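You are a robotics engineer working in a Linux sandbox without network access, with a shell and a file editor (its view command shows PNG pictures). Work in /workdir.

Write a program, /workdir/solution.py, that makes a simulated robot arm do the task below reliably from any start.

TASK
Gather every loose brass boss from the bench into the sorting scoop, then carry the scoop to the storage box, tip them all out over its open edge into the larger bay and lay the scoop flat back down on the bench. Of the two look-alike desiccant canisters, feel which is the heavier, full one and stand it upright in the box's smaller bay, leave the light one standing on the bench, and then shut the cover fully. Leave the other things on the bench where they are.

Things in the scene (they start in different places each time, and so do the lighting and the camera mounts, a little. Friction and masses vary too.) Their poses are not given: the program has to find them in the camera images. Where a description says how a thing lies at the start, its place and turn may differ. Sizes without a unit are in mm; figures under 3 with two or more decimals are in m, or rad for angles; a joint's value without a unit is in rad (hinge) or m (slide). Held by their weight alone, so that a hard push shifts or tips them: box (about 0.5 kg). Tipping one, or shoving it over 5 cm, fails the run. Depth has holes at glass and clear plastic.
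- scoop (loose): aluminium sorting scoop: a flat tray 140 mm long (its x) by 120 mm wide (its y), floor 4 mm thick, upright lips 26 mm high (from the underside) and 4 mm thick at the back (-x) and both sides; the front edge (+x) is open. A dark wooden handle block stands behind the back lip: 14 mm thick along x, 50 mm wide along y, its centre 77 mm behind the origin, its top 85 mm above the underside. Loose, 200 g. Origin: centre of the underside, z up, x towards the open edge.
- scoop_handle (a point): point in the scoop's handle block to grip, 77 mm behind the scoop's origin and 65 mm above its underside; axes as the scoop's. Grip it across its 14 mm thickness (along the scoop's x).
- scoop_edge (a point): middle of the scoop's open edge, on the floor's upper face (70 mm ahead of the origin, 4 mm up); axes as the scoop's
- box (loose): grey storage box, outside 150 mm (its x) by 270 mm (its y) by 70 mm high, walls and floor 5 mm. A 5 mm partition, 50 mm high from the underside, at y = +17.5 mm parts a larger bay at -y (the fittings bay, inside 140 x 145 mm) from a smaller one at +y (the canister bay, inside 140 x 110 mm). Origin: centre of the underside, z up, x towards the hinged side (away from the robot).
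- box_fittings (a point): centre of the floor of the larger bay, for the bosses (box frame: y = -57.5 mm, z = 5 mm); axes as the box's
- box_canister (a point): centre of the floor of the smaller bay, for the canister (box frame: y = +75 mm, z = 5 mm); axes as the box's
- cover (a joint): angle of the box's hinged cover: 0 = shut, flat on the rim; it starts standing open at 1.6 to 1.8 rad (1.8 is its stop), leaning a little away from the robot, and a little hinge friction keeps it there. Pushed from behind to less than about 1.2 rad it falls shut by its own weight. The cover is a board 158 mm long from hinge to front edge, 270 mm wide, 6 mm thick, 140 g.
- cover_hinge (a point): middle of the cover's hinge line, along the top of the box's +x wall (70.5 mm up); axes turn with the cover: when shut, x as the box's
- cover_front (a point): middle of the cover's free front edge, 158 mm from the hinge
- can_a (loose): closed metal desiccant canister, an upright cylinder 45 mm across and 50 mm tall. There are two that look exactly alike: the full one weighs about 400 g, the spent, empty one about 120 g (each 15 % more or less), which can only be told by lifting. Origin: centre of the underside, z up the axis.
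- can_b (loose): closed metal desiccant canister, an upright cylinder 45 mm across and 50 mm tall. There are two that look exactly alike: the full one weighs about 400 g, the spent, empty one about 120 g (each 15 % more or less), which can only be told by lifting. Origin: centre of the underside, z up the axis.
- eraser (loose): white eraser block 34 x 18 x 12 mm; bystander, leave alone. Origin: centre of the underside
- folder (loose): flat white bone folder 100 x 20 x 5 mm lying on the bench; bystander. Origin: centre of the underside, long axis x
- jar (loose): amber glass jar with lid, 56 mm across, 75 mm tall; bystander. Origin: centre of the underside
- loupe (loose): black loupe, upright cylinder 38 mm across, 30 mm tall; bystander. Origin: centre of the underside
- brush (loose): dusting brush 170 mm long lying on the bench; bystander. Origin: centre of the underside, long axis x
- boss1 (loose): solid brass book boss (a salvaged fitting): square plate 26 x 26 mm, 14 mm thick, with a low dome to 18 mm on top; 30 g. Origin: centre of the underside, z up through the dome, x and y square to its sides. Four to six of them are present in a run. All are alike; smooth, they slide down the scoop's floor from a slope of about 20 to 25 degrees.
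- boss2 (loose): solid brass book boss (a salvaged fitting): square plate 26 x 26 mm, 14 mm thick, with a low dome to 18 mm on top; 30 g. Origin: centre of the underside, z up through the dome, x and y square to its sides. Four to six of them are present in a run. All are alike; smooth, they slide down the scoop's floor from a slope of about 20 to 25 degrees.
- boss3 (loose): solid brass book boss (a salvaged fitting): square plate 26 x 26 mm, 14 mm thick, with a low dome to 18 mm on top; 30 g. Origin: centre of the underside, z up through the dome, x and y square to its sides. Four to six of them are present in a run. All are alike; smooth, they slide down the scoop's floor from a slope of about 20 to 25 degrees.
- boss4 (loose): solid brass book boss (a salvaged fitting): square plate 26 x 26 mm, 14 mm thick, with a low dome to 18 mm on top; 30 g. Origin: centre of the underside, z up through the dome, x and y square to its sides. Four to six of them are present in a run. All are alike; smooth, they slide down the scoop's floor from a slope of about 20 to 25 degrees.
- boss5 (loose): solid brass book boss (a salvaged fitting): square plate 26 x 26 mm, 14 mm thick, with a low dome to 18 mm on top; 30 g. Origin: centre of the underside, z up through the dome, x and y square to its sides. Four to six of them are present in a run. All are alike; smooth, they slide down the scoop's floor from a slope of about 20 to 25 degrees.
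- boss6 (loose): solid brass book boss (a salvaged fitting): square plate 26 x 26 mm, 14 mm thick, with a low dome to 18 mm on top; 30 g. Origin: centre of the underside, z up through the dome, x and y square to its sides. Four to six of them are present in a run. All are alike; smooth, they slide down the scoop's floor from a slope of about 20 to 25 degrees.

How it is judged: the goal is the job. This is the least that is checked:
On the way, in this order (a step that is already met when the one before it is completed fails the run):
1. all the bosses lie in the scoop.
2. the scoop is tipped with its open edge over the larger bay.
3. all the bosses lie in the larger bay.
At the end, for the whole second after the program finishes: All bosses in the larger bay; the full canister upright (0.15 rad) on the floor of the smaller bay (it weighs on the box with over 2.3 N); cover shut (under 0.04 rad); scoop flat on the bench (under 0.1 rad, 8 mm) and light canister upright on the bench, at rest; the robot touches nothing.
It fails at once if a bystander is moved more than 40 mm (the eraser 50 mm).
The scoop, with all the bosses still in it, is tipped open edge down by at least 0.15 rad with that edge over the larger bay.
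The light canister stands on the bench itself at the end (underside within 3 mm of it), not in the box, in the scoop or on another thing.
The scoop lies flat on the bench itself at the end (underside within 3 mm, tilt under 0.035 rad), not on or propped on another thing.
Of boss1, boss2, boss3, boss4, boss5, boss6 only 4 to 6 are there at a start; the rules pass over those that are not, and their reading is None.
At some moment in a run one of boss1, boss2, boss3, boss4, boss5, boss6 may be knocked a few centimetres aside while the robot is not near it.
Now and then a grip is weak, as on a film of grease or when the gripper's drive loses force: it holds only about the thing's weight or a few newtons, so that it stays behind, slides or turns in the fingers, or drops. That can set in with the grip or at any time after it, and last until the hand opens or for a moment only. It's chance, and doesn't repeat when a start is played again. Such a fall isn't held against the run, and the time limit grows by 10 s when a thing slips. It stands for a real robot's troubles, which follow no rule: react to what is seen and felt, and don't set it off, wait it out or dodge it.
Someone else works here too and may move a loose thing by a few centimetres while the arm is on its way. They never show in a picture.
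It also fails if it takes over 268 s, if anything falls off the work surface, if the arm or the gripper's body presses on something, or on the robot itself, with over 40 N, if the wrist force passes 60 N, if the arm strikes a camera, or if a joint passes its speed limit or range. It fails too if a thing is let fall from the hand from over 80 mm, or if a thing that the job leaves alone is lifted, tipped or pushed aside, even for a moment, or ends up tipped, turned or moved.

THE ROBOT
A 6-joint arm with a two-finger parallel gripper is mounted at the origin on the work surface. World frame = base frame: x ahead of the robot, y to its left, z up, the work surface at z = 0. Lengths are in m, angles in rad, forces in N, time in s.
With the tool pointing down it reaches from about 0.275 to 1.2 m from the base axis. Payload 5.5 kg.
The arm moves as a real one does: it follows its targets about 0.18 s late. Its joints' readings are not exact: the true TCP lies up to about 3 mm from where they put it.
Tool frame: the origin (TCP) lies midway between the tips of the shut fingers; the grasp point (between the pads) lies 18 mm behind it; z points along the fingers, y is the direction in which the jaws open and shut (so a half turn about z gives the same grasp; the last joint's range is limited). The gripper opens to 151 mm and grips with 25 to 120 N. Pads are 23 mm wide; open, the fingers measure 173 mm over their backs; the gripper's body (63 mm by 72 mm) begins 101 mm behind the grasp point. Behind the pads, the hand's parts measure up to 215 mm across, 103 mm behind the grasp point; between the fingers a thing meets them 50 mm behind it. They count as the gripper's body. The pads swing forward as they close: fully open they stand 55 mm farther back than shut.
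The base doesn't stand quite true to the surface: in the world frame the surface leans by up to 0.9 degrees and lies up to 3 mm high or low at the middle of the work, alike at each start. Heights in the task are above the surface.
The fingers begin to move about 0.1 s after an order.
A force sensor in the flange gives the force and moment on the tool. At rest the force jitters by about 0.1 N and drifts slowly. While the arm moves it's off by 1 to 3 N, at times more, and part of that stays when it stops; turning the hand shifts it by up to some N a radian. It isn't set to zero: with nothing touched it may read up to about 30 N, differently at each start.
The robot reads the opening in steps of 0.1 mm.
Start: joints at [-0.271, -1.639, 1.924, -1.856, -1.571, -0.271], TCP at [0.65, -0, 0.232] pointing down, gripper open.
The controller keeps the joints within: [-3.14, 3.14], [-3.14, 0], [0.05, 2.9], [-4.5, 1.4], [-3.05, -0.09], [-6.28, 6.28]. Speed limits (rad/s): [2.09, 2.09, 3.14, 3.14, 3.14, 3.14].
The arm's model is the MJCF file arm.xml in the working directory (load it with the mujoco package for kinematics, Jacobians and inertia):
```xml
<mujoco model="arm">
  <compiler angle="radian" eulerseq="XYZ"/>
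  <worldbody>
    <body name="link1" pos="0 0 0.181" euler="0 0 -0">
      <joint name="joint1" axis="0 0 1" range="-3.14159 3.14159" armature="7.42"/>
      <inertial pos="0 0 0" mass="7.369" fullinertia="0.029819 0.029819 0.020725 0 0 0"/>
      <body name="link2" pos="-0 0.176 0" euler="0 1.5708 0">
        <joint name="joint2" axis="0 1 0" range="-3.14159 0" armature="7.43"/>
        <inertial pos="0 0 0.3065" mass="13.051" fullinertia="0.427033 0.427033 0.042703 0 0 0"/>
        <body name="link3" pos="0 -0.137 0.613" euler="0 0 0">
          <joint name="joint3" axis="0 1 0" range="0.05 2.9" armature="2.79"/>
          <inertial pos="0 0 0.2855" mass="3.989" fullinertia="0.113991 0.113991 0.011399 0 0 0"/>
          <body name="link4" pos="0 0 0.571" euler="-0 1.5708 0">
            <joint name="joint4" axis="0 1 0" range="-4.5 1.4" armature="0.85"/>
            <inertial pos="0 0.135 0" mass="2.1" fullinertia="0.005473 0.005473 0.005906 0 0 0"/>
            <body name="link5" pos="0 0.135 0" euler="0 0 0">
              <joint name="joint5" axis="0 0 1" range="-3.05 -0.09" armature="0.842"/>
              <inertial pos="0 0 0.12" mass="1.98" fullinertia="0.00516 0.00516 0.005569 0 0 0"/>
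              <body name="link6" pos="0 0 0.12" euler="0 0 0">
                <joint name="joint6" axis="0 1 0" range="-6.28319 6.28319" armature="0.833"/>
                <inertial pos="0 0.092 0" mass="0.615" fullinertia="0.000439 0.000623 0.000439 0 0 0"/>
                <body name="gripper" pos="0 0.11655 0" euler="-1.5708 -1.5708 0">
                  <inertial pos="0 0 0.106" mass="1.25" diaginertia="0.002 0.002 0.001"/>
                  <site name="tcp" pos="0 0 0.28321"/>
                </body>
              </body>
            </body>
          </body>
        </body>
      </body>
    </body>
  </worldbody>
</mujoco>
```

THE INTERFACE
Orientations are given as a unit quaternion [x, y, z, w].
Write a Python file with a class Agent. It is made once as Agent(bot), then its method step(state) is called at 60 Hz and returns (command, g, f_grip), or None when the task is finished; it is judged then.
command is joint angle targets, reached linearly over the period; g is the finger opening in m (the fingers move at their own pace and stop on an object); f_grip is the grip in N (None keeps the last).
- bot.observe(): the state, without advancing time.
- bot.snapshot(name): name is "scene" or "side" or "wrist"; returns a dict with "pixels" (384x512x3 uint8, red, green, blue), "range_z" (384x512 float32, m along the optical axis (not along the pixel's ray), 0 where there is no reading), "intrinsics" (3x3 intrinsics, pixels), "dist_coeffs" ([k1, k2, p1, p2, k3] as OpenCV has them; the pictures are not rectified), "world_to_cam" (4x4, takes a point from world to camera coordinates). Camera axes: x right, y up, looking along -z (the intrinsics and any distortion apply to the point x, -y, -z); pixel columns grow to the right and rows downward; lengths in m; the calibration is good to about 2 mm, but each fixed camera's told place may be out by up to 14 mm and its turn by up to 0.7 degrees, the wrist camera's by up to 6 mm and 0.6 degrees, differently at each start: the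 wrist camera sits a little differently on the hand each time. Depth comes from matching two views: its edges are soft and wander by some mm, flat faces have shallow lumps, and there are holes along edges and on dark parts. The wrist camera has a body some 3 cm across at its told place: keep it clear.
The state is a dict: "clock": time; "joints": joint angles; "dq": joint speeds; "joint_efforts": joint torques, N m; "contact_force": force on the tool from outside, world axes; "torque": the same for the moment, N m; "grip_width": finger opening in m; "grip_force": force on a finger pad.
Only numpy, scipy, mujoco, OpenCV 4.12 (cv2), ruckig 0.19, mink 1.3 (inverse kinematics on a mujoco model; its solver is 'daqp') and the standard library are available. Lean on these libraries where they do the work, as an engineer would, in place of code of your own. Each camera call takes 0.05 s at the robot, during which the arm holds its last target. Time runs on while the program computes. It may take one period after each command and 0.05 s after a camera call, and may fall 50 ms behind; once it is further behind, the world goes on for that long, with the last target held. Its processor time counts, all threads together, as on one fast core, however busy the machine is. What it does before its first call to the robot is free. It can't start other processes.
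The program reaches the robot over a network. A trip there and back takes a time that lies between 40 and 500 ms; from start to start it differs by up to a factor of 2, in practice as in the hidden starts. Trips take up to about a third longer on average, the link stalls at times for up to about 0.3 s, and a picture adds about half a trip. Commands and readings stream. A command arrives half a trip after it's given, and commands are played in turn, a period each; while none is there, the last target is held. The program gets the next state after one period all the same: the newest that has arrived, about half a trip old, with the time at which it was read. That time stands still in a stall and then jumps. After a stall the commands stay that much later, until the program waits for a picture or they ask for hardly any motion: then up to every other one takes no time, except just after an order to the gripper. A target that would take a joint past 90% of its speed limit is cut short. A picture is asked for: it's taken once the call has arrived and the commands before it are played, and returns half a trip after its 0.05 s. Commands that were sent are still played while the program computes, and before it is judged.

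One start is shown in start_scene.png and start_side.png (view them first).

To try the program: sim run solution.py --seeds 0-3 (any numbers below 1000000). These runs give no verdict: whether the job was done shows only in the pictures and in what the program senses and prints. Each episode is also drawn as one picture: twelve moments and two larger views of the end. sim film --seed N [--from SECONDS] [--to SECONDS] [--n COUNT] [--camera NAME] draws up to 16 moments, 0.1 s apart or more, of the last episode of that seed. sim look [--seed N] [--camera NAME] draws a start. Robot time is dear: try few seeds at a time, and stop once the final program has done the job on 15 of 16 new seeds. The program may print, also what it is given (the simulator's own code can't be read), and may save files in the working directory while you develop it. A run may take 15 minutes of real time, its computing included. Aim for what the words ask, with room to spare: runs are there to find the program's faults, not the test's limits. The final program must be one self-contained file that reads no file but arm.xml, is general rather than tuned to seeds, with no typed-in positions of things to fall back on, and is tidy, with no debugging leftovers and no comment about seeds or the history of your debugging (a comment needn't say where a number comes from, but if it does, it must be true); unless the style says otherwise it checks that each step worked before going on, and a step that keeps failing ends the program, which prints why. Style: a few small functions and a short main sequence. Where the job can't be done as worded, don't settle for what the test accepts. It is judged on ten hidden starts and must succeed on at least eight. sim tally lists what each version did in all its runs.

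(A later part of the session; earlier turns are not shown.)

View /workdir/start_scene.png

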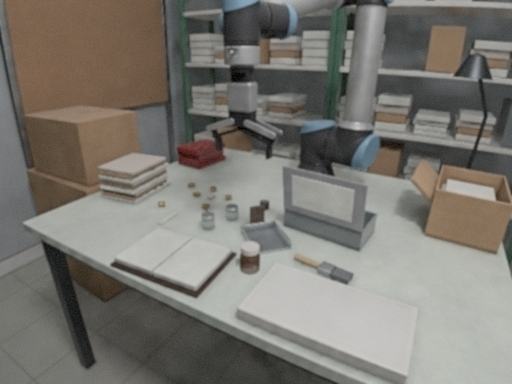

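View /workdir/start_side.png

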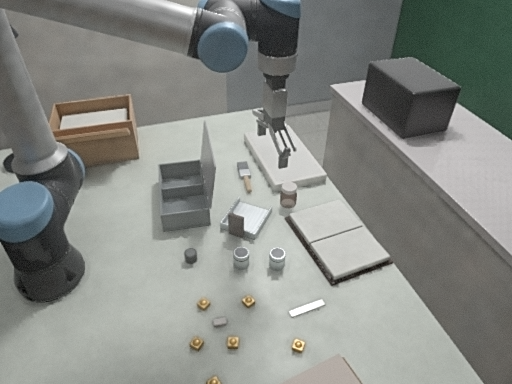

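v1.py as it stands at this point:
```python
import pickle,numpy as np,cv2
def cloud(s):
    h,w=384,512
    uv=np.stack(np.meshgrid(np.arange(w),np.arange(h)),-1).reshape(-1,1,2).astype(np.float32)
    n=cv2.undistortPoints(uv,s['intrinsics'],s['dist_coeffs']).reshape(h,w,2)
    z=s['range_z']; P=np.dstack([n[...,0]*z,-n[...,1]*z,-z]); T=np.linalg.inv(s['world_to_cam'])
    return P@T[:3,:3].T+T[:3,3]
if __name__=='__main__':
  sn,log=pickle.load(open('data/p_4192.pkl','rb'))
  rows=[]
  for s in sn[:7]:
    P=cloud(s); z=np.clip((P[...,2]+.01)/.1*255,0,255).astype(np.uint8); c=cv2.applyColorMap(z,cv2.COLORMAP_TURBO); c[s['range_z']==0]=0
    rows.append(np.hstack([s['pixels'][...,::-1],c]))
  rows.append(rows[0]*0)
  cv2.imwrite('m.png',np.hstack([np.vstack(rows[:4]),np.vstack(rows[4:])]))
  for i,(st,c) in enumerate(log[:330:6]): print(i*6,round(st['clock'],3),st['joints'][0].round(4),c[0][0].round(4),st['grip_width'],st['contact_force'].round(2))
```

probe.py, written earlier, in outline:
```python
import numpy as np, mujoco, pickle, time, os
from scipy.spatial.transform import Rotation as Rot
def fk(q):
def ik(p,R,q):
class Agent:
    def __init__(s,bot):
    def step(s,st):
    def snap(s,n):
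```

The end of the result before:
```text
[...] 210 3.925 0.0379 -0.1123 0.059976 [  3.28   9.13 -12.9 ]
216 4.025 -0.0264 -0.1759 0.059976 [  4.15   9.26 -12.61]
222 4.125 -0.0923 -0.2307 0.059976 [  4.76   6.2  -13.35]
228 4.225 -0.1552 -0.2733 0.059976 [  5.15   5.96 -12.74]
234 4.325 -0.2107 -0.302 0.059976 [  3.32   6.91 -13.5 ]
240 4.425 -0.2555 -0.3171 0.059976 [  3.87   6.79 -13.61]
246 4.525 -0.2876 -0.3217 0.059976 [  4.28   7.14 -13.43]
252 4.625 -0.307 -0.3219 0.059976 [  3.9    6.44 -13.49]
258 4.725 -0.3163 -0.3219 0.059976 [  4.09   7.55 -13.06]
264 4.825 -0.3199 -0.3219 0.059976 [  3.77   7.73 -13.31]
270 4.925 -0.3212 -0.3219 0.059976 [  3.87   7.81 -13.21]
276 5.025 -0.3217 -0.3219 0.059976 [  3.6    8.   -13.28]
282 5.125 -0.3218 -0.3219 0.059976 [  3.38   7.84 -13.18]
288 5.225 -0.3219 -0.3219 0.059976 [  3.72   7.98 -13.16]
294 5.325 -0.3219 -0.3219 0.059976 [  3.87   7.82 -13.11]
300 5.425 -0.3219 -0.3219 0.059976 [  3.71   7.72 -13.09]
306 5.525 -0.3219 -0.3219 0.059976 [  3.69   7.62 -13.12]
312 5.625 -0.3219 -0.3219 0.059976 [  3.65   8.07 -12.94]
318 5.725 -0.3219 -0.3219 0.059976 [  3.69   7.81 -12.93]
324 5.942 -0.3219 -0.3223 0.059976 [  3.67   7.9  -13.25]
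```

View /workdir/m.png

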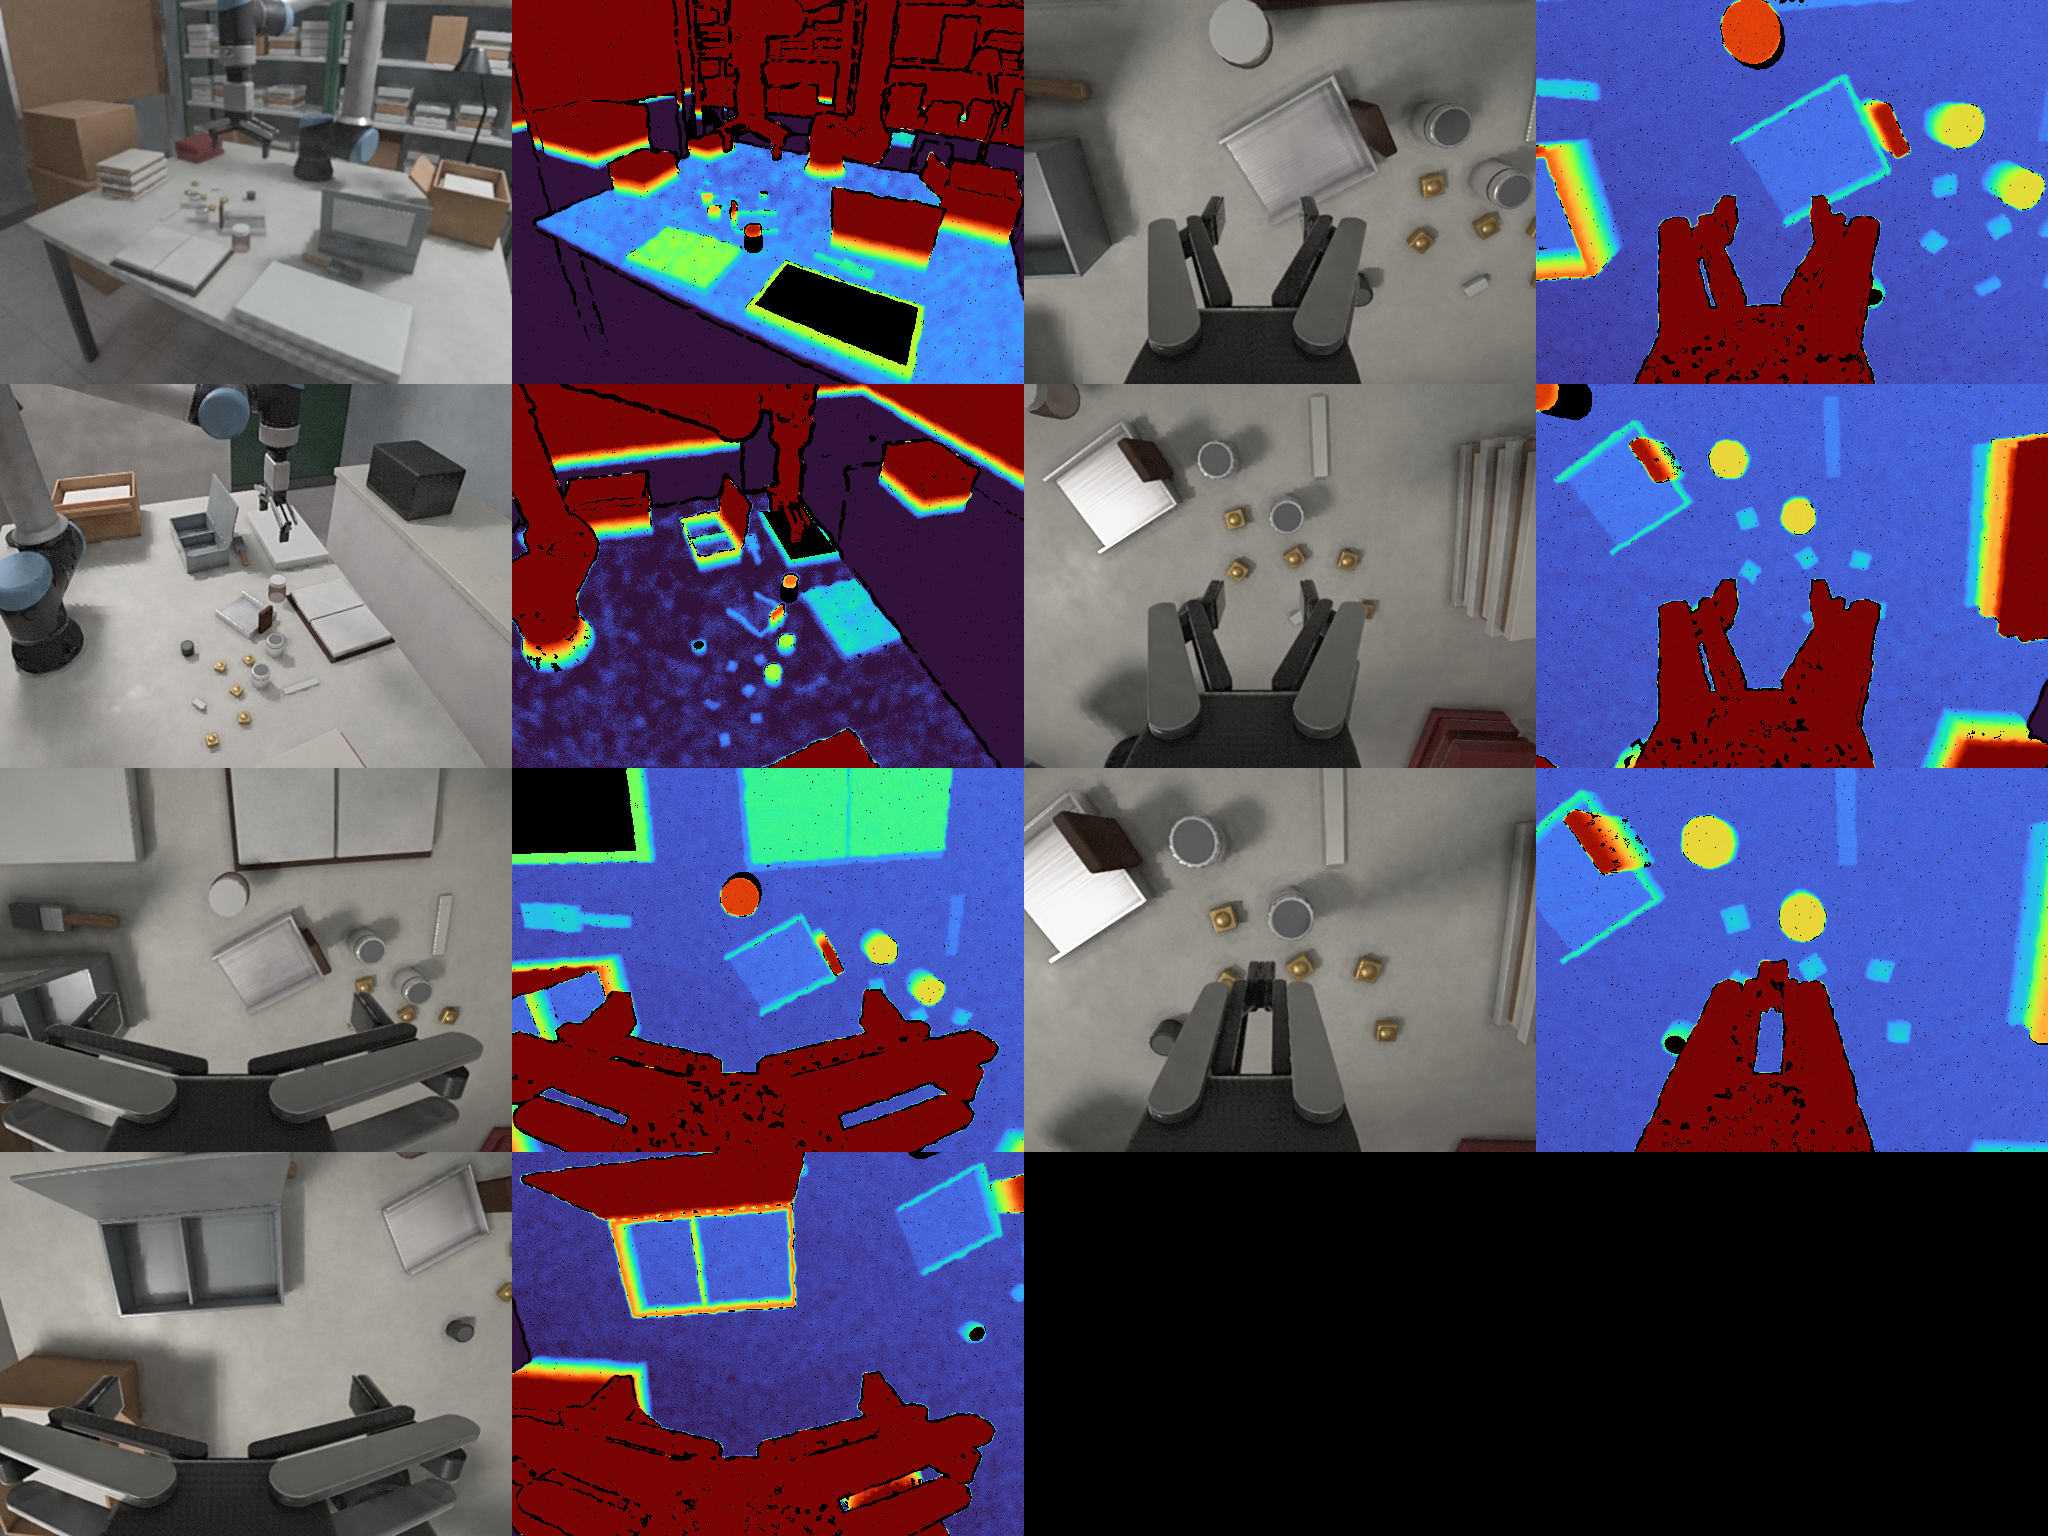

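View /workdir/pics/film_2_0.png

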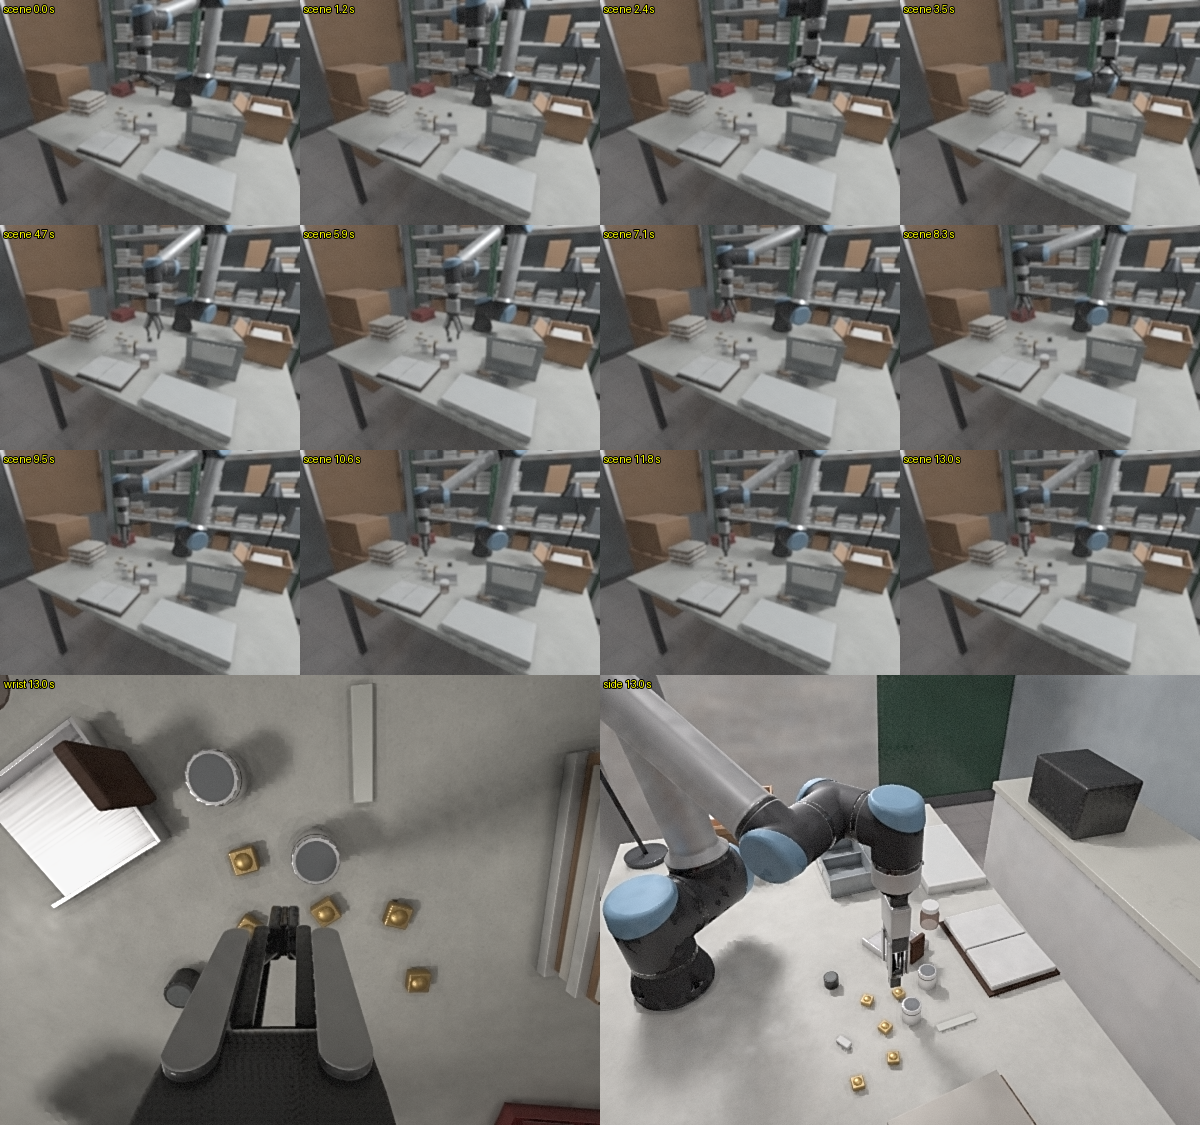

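```bash
cd /workdir; cat > v2.py <<'E'
from v1 import *
from probe import fk
sn,log=pickle.load(open('data/p_4192.pkl','rb'))
ims=[]
for i in (2,4,6):
    s=sn[i]; P=cloud(s)[s['range_z']>0]; p,R=fk(s['st']['joints']); L=(P-p)@R; L=L[(L[:,2]<0.02)&(abs(L[:,0])<.06)]
    im=np.full((600,1000,3),255,np.uint8)
    for k in range(-120,121,10):
        cv2.line(im,(int(375+k*3),0),(int(375+k*3),600),(200,200,200) if k%50 else (0,0,0)); cv2.line(im,(0,int(450+k*3)),(1000,int(450+k*3)),(200,200,200) if k%50 else (0,0,0))
    c=cv2.applyColorMap(np.clip((L[:,0]+.03)/.07*255,0,255).astype(np.uint8),cv2.COLORMAP_TURBO)[:,0]
    im[np.clip(450+L[:,2]*3000,0,599).astype(int),np.clip(375+L[:,1]*3000,0,999).astype(int)]=c
    im[np.clip(450+L[:,2]*3000,0,599).astype(int),np.clip(875+L[:,0]*3000,0,999).astype(int)]=c
    ims.append(im)
cv2.imwrite('m.png',np.vstack(ims))
ims=[]
for f in ('data/p_4192.pkl','data/p_1010.pkl'):
  sn,log=pickle.load(open(f,'rb'))
  im=np.zeros((900,1400,3),np.uint8)
  for i in (1,0,3,2,5,4):
    s=sn[i]; P=cloud(s); m=(s['range_z']>0.26)&(P[...,2]<.24)&(P[...,2]>-.03); P=P[m]; c=s['pixels'][m][:,::-1]
    u=(700-P[:,1]*1000).astype(int); v=(1000-P[:,0]*1000).astype(int); k=(u>0)&(u<1399)&(v>0)&(v<899)
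    for a in (0,1):
      for b in (0,1): im[v[k]+a,u[k]+b]=c[k]
  for k in range(0,1400,100): cv2.line(im,(k,0),(k,900),(0,255,0)); cv2.line(im,(0,k),(1400,k),(0,255,0))
  ims.append(im)
cv2.imwrite('m2.png',np.vstack(ims))
E
python v2.py
```

View /workdir/m.png

View /workdir/m2.png

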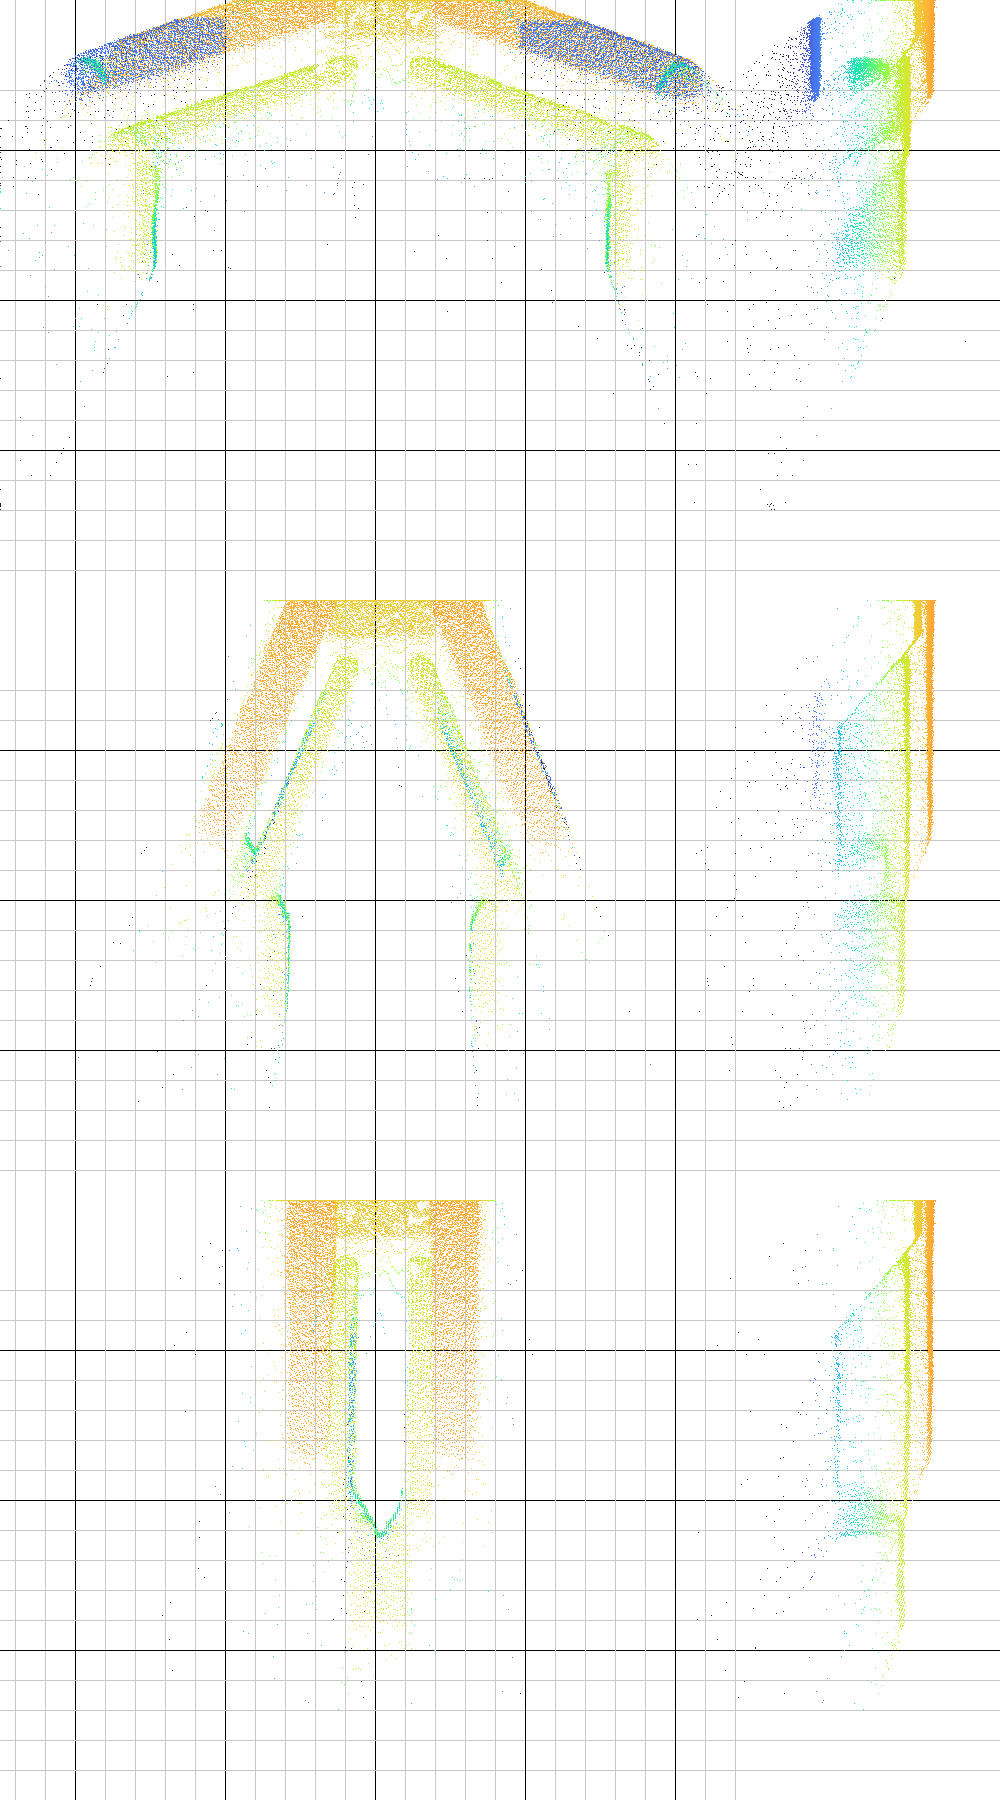

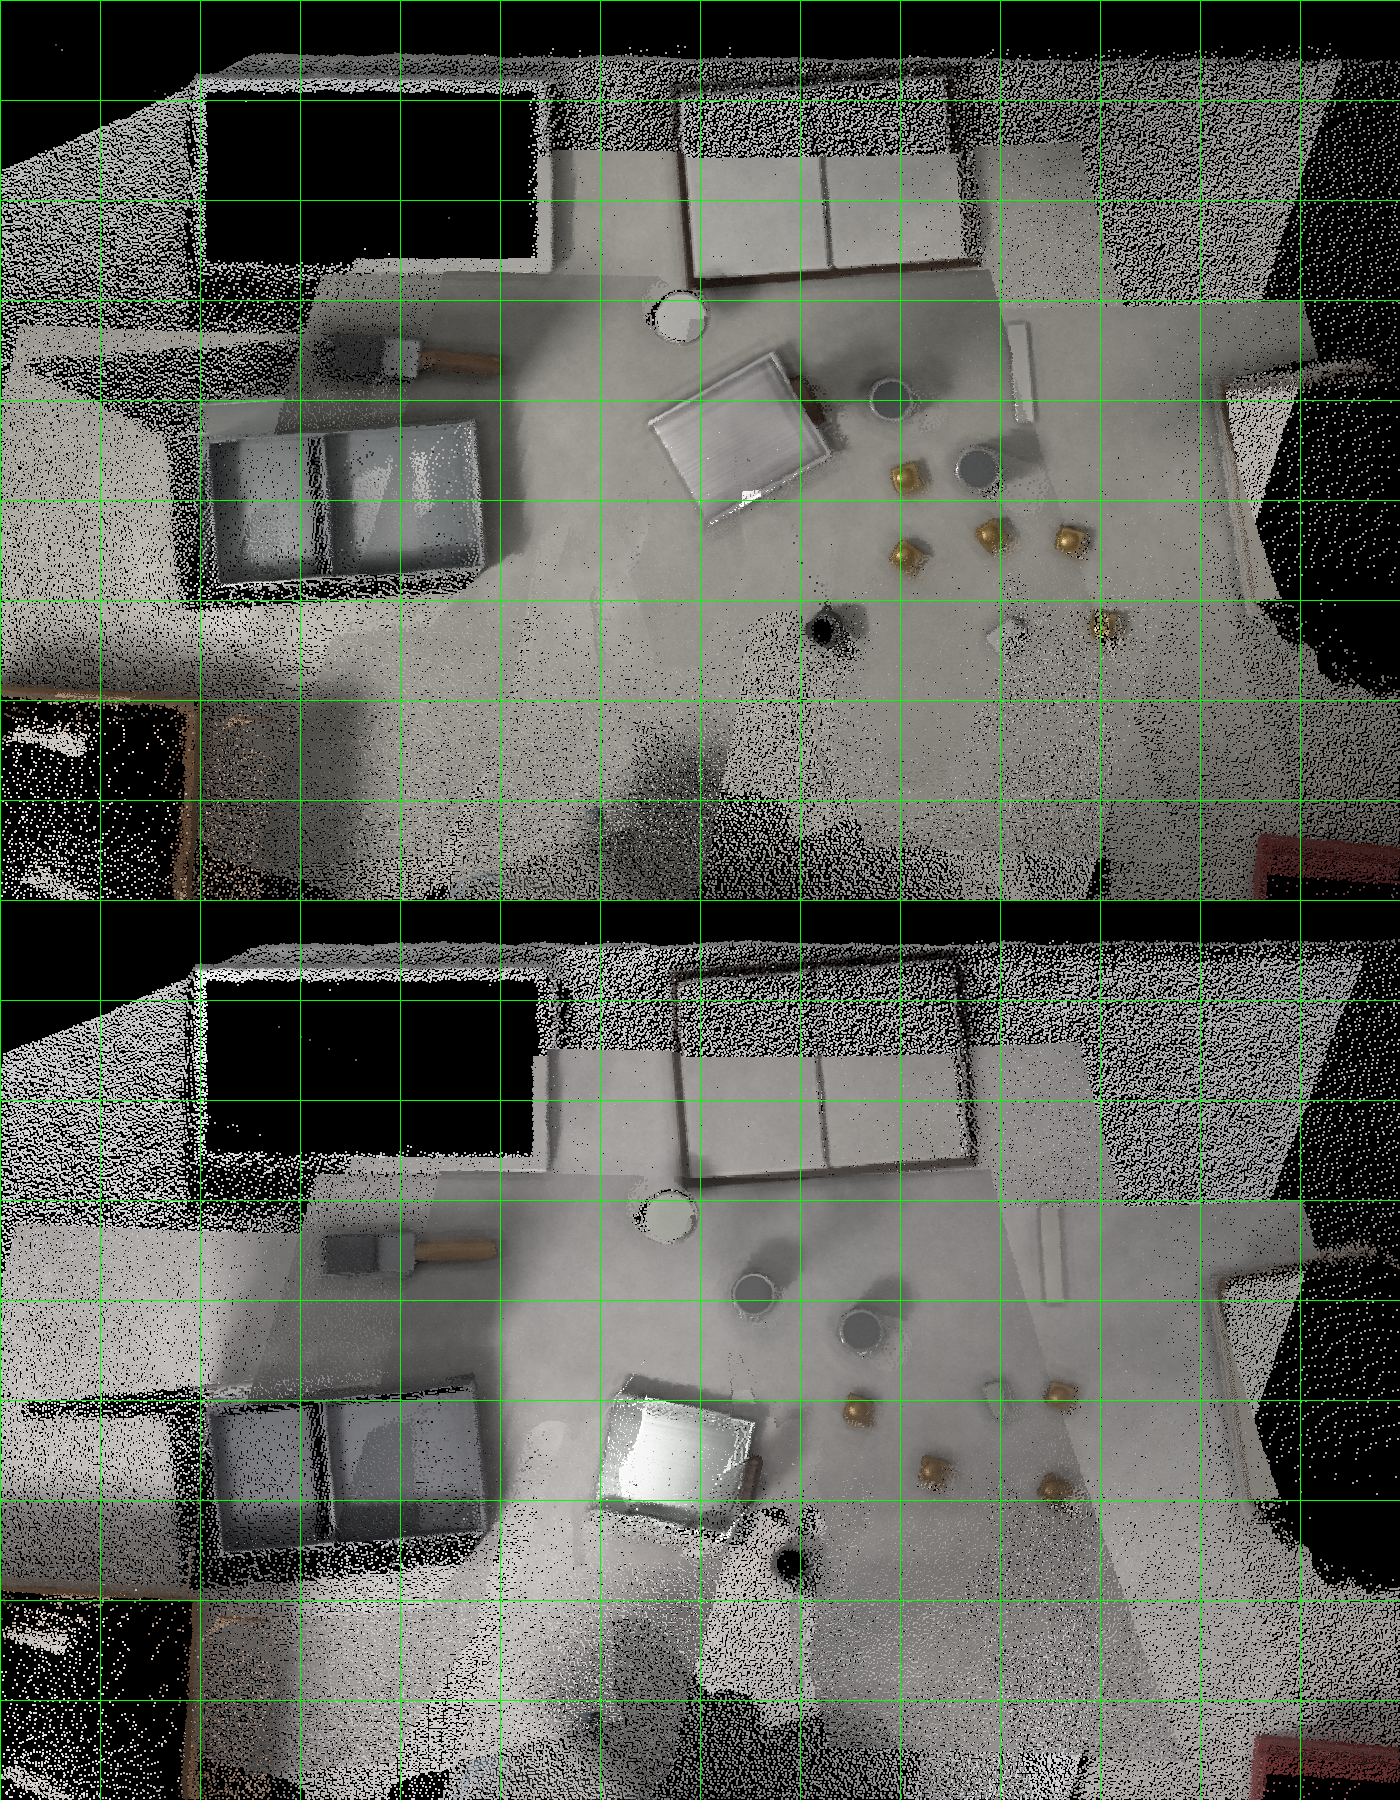

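```bash
cd /workdir; cat > probe2.py <<'E'
import numpy as np, mujoco, mink, ruckig, pickle, time
from scipy.spatial.transform import Rotation as Rot
DT=1/60
DOWN=np.diag([1.,-1,-1,1])
def frame(xyz=(0,0,0),yaw=0,pitch=0,roll=0):
    T=np.eye(4); T[:3,:3]=Rot.from_euler('ZYX',[yaw,pitch,roll]).as_matrix(); T[:3,3]=xyz; return T
def coords(T): return np.r_[T[:3,3],Rot.from_matrix(T[:3,:3]).as_euler('ZYX')]
class Agent:
    def __init__(s,bot):
        s.bot=bot; s.log=[]; s.sn=[]
        m=mujoco.MjModel.from_xml_path('arm.xml'); s.cf=mink.Configuration(m); s.pr=mink.Configuration(m)
        s.task=mink.FrameTask('tcp','site',1,1); s.g=s.run(); s.w=0.
    def fk(s,q):
        s.pr.update(np.array(q)); return s.pr.get_transform_frame_to_world('tcp','site').as_matrix()@DOWN
    def step(s,st):
        s.st=st; c=next(s.g,None); s.log.append((st,c)); return c
    def cmd(s,p):
        s.p=np.array(p); s.task.set_target(mink.SE3.from_matrix(frame(p[:3],*p[3:])@DOWN))
        for _ in range(2): s.cf.integrate_inplace(mink.solve_ik(s.cf,[s.task],DT,'daqp',limits=[]),DT)
        return s.cf.q,s.w,25
    def move(s,p,v=.5,guard=None):
        i=ruckig.InputParameter(6); i.current_position=s.p; i.target_position=p; i.max_velocity=[v]*3+[2,1,1]; i.max_acceleration=[1.5]*3+[5,3,3]; i.max_jerk=[10]*3+[30]*3; i.synchronization=ruckig.Synchronization.Phase
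        t=ruckig.Trajectory(6); ruckig.Ruckig(6).calculate(i,t); f0=s.st['contact_force']
        for x in np.arange(DT,t.duration+DT,DT):
            yield s.cmd(t.at_time(min(x,t.duration))[0])
            if guard and s.st['contact_force'][2]-f0[2]>guard: return
    def wait(s,t):
        for _ in range(int(t*60)): yield s.cf.q,s.w,25
    def snap(s,n='wrist'):
        x=s.bot.snapshot(n); x['name']=n; x['st']=s.bot.observe(); s.sn.append(x)
    def run(s):
        s.cf.update(np.array(s.st['joints'])); s.p=coords(s.fk(s.st['joints'])); s.snap()
        t=time.process_time()
        for y in (.40,.05,-.3):
            yield from s.move([.45,y,.36,-np.pi/2,0,0]); yield from s.wait(.5); s.snap()
        print('cpu/step',(time.process_time()-t)/len(s.log))
        yield from s.move([.32,0,.11,-np.pi/2,0,0]); yield from s.wait(.7); s.snap()
        yield from s.move([.32,0,.012,-np.pi/2,0,0],.2);yield from s.wait(.5); n=len(s.log); f0=s.st['contact_force'][2]
        yield from s.move([.32,0,-.01,-np.pi/2,0,0],.006,3); zc=s.fk(s.st['joints'])[2,3]; print('contact',zc,s.p[2])
        yield from s.wait(.3)
        yield from s.move([.32,0,.11,-np.pi/2,0,0],.2)
        print([(round(s.fk(st['joints'])[2,3]*1e3,2),round(st['contact_force'][2]-f0,1)) for st,c in s.log[-110:-40:5]].__repr__().replace('np.float64',''))
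        yield from s.move([.32,0,.11,np.pi/2,0,0]); yield from s.wait(.7); s.snap()
        pickle.dump((s.sn,s.log,zc),open(f'data/q_{int(abs(s.log[0][0]["contact_force"][0])*1000)}.pkl','wb'))
E
sim run probe2.py --seeds 2-7; ls data
```

```text
seed 2: stopped at 12.27 s: the force at the wrist passed 60 N (12.27 s)
  peaks (forces smoothed over 0.04 s; joint_speed as a share of its limit): {'wrist_N': 60.39, 'joint_speed': 0.88}
  printed:
    cpu/step 0.0007656753936507937
    contact -0.004212482820360852 -0.00565303061543301
seed 3: stopped at 12.16 s: the force at the wrist passed 60 N (12.16 s)
  peaks (forces smoothed over 0.04 s; joint_speed as a share of its limit): {'wrist_N': 60.1, 'joint_speed': 0.88}; upsets: ['boss1 was moved 25 mm at 6.3 s']
  printed:
    cpu/step 0.0007670031433121021
    contact -0.0042327188553218376 -0.005553030615433
seed 4: stopped at 12.17 s: the force at the wrist passed 60 N (12.17 s)
  peaks (forces smoothed over 0.04 s; joint_speed as a share of its limit): {'wrist_N': 60.47, 'joint_speed': 0.88}
  printed:
    cpu/step 0.0007203827292993631
    contact -0.0042325029283104 -0.005653030615433003
seed 5: stopped at 12.23 s: the force at the wrist passed 60 N (12.23 s)
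  peaks (forces smoothed over 0.04 s; joint_speed as a share of its limit): {'wrist_N': 60.46, 'joint_speed': 0.88}
  printed:
    cpu/step 0.000731673694267516
    contact -0.004234970291787765 -0.00565303061543301
seed 6: stopped at 12.17 s: the force at the wrist passed 60 N (12.17 s)
  peaks (forces smoothed over 0.04 s; joint_speed as a share of its limit): {'wrist_N': 60.12, 'joint_speed': 0.88}
  printed:
    cpu/step 0.0008530746592356688
    contact -0.004232886799493019 -0.005553030615433007
seed 7: stopped at 12.29 s: the force at the wrist passed 60 N (12.29 s)
  peaks (forces smoothed over 0.04 s; joint_speed as a share of its limit): {'wrist_N': 61.21, 'joint_speed': 0.88}
  printed:
    cpu/step 0.0008906149171974522
    contact -0.0042184727353188345 -0.0070530306154330084
seed 2 drawn, picture: /workdir/pics/film_8_2.png
seed 3 drawn, picture: /workdir/pics/film_8_3.png
seed 4 drawn, picture: /workdir/pics/film_8_4.png
seed 5 drawn, picture: /workdir/pics/film_8_5.png
seed 6 drawn, picture: /workdir/pics/film_8_6.png
seed 7 drawn, picture: /workdir/pics/film_8_7.png
6 run
p_1010.pkl
p_4192.pkl
```

```bash
cd /workdir; python - <<'E'
s=open('probe2.py').read()
a=s.index("        yield from s.move([.32,0,.012"); b=s.index("        yield from s.move([.32,0,.11,np.pi/2")
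s=s[:a]+"        zc=0\n"+s[b:]
s=s.replace("[2,1,1]","[1.6,1,1]")
open('probe2.py','w').write(s)
E
sim run probe2.py --seeds 2-7 | grep -v picture; ls data
```

```text
seed 2: ran (12.5 s)
  peaks (forces smoothed over 0.04 s; joint_speed as a share of its limit): {'wrist_N': 3.37, 'joint_speed': 0.75}
  printed:
    cpu/step 0.0006629594423676014
seed 3: ran (12.3 s)
  peaks (forces smoothed over 0.04 s; joint_speed as a share of its limit): {'wrist_N': 3.38, 'joint_speed': 0.75}; upsets: ['boss1 was moved 25 mm at 6.4 s']
  printed:
    cpu/step 0.0006919851152647974
seed 4: ran (12.57 s)
  peaks (forces smoothed over 0.04 s; joint_speed as a share of its limit): {'wrist_N': 3.37, 'joint_speed': 0.75}
  printed:
    cpu/step 0.0006897658224299067
seed 5: ran (12.43 s)
  peaks (forces smoothed over 0.04 s; joint_speed as a share of its limit): {'wrist_N': 3.38, 'joint_speed': 0.75}
  printed:
    cpu/step 0.0005594254922118379
seed 6: ran (12.31 s)
  peaks (forces smoothed over 0.04 s; joint_speed as a share of its limit): {'wrist_N': 3.38, 'joint_speed': 0.75}
  printed:
    cpu/step 0.0005192939501557633
seed 7: ran (12.32 s)
  peaks (forces smoothed over 0.04 s; joint_speed as a share of its limit): {'wrist_N': 3.38, 'joint_speed': 0.75}
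  printed:
    cpu/step 0.0005445512461059191
6 run
p_1010.pkl
p_4192.pkl
q_1556.pkl
q_2186.pkl
q_317.pkl
q_3689.pkl
q_3789.pkl
q_9428.pkl
```

```bash
cd /workdir; cat > v3.py <<'E'
from v1 import *
from probe import fk
import glob
np.set_printoptions(precision=2,suppress=True,linewidth=200)
def plane(P):
    P=P[::7]; k=abs(P[:,2])<.02; A=np.c_[P[:,:2],np.ones(len(P))]
    c=np.array([0,0,np.median(P[k,2])])
    for t in (.008,.004,.003,.002,.002):
        k=abs(P[:,2]-A@c)<t; c=np.linalg.lstsq(A[k],P[k,2],rcond=None)[0]
    return c,np.std((P[:,2]-A@c)[k])
ims=[]
for f in sorted(glob.glob('data/q_*')):
    sn,log,_=pickle.load(open(f,'rb')); print(f)
    for i,s in enumerate(sn):
        P=cloud(s)[s['range_z']>0]; p,R=fk(s['st']['joints']); L=(P-p)@R
        c,sd=plane(P); o=''
        if i>0:
            pad=L[(L[:,2]>-.03)&(L[:,2]<-.012)&(abs(L[:,1])<.007)&(abs(L[:,0]-.011)<.012)]
            link=L[(L[:,2]>-.13)&(L[:,2]<-.08)&(abs(L[:,1])<.05)&(abs(L[:,0])<.04)]; x=np.percentile(link[:,0],75); link=link[abs(link[:,0]-x)<.002]
            a=np.percentile(link[:,1],[5,95])
            x0=np.median(pad[:,0]); tip=L[(L[:,2]>-.03)&(L[:,2]<.02)&(abs(L[:,1])<.02)&(abs(L[:,0]-x0)<.001)]
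            o=np.array([x0,np.median(link[:,0]),a.mean(),np.percentile(tip[:,1],[10,90]).mean(),np.percentile(tip[:,2],97)])*1e3
        print(i,'slope deg',np.degrees(c[:2]),'z under tcp %.2f'%(1e3*c@[p[0],p[1],1]),'sd %.2f'%(sd*1e3),o)
    ims.append(np.hstack([s['pixels'][...,::-1] for s in sn[1:4]]))
cv2.imwrite('m.png',np.vstack(ims[:5]))
E
python v3.py
```

View /workdir/m.png

```text
data/q_1556.pkl
0 slope deg [ 0.39 -0.79] z under tcp -4.62 sd 0.85 
1 slope deg [ 0.57 -0.73] z under tcp -9.57 sd 0.94 [15.91 25.58  2.05  1.89 -3.77]
2 slope deg [ 0.36 -0.72] z under tcp -6.04 sd 0.94 [15.7  25.48  2.05  1.64 -2.94]
3 slope deg [ 0.24 -0.59] z under tcp -3.42 sd 0.93 [15.76 25.5   2.04  1.91 -4.62]
4 slope deg [ 0.27 -0.65] z under tcp -6.44 sd 0.76 [16.1  25.55  2.06  2.36 -3.94]
5 slope deg [ 0.35 -0.71] z under tcp -6.34 sd 0.75 [15.95 25.51  2.14  1.86 -3.42]
data/q_2186.pkl
0 slope deg [ 0.03 -0.79] z under tcp 0.16 sd 0.85 
1 slope deg [ 0.56 -0.35] z under tcp -4.74 sd 0.94 [11.22 21.46 -1.   -0.51 -8.03]
2 slope deg [ 0.35 -0.35] z under tcp -1.29 sd 0.95 [11.2  21.42 -1.   -0.37 -7.28]
3 slope deg [ 0.23 -0.22] z under tcp 1.33 sd 0.93 [10.8  21.38 -1.08 -0.88 -7.25]
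4 slope deg [ 0.31 -0.27] z under tcp -1.67 sd 0.76 [11.22 21.42 -1.01 -0.5  -7.  ]
5 slope deg [ 0.38 -1.06] z under tcp -1.78 sd 0.74 [11.13 21.46 -1.07 -0.46 -6.79]
data/q_317.pkl
0 slope deg [ 0.39 -1.  ] z under tcp -2.46 sd 0.86 
1 slope deg [ 0.35 -0.74] z under tcp -7.44 sd 0.95 [ 7.44 17.06  1.31  1.95 -4.72]
2 slope deg [ 0.14 -0.71] z under tcp -3.91 sd 0.95 [ 7.64 16.97  1.39  1.87 -5.85]
3 slope deg [ 0.02 -0.59] z under tcp -1.32 sd 0.94 [ 7.84 17.01  1.34  1.8  -6.48]
4 slope deg [ 0.05 -0.65] z under tcp -4.12 sd 0.74 [ 7.65 17.04  1.43  1.76 -5.55]
5 slope deg [ 0.58 -0.71] z under tcp -4.26 sd 0.75 [ 7.34 17.04  1.36  2.07 -4.11]
data/q_3689.pkl
0 slope deg [ 0.22 -0.45] z under tcp 1.89 sd 0.85 
1 slope deg [ 0.91 -0.54] z under tcp -2.81 sd 0.94 [ 12.49  22.22   0.9    0.29 -10.02]
2 slope deg [ 0.7  -0.52] z under tcp 0.71 sd 0.94 [12.41 22.17  0.85  1.1  -8.59]
3 slope deg [ 0.57 -0.41] z under tcp 3.28 sd 0.94 [12.14 22.17  0.76  1.22 -9.61]
4 slope deg [ 0.61 -0.48] z under tcp -0.21 sd 0.74 [12.41 22.22  0.9   0.79 -9.8 ]
5 slope deg [ 0.03 -0.88] z under tcp -0.20 sd 0.74 [12.37 22.21  0.89  0.59 -9.19]
data/q_3789.pkl
0 slope deg [ 0.19 -0.52] z under tcp 0.68 sd 0.84 
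1 slope deg [ 0.84 -0.53] z under tcp -4.90 sd 0.95 [11.54 21.39  2.44  2.58 -9.49]
2 slope deg [ 0.63 -0.51] z under tcp -1.33 sd 0.95 [ 11.27  21.28   2.5    2.27 -10.64]
3 slope deg [ 0.51 -0.38] z under tcp 1.25 sd 0.93 [11.41 21.3   2.29  2.47 -9.53]
4 slope deg [ 0.55 -0.45] z under tcp -0.56 sd 0.75 [11.25 21.42  2.44  1.94 -9.21]
5 slope deg [ 0.09 -0.9 ] z under tcp -0.60 sd 0.74 [ 11.32  21.38   2.44   2.37 -10.09]
data/q_9428.pkl
0 slope deg [ 0.21 -0.57] z under tcp -4.46 sd 0.85 
1 slope deg [ 0.79 -0.52] z under tcp -8.84 sd 0.94 [12.64 22.53  0.71  0.78 -1.42]
2 slope deg [ 0.58 -0.52] z under tcp -5.41 sd 0.94 [13.01 22.44  0.79  0.53 -1.64]
3 slope deg [ 0.46 -0.39] z under tcp -2.84 sd 0.94 [12.66 22.51  0.63  0.59 -1.73]
4 slope deg [ 0.49 -0.46] z under tcp -6.77 sd 0.76 [12.84 22.52  0.82  1.1  -1.73]
5 slope deg [ 0.15 -0.89] z under tcp -6.77 sd 0.74 [12.82 22.55  0.74  0.97 -2.26]
```

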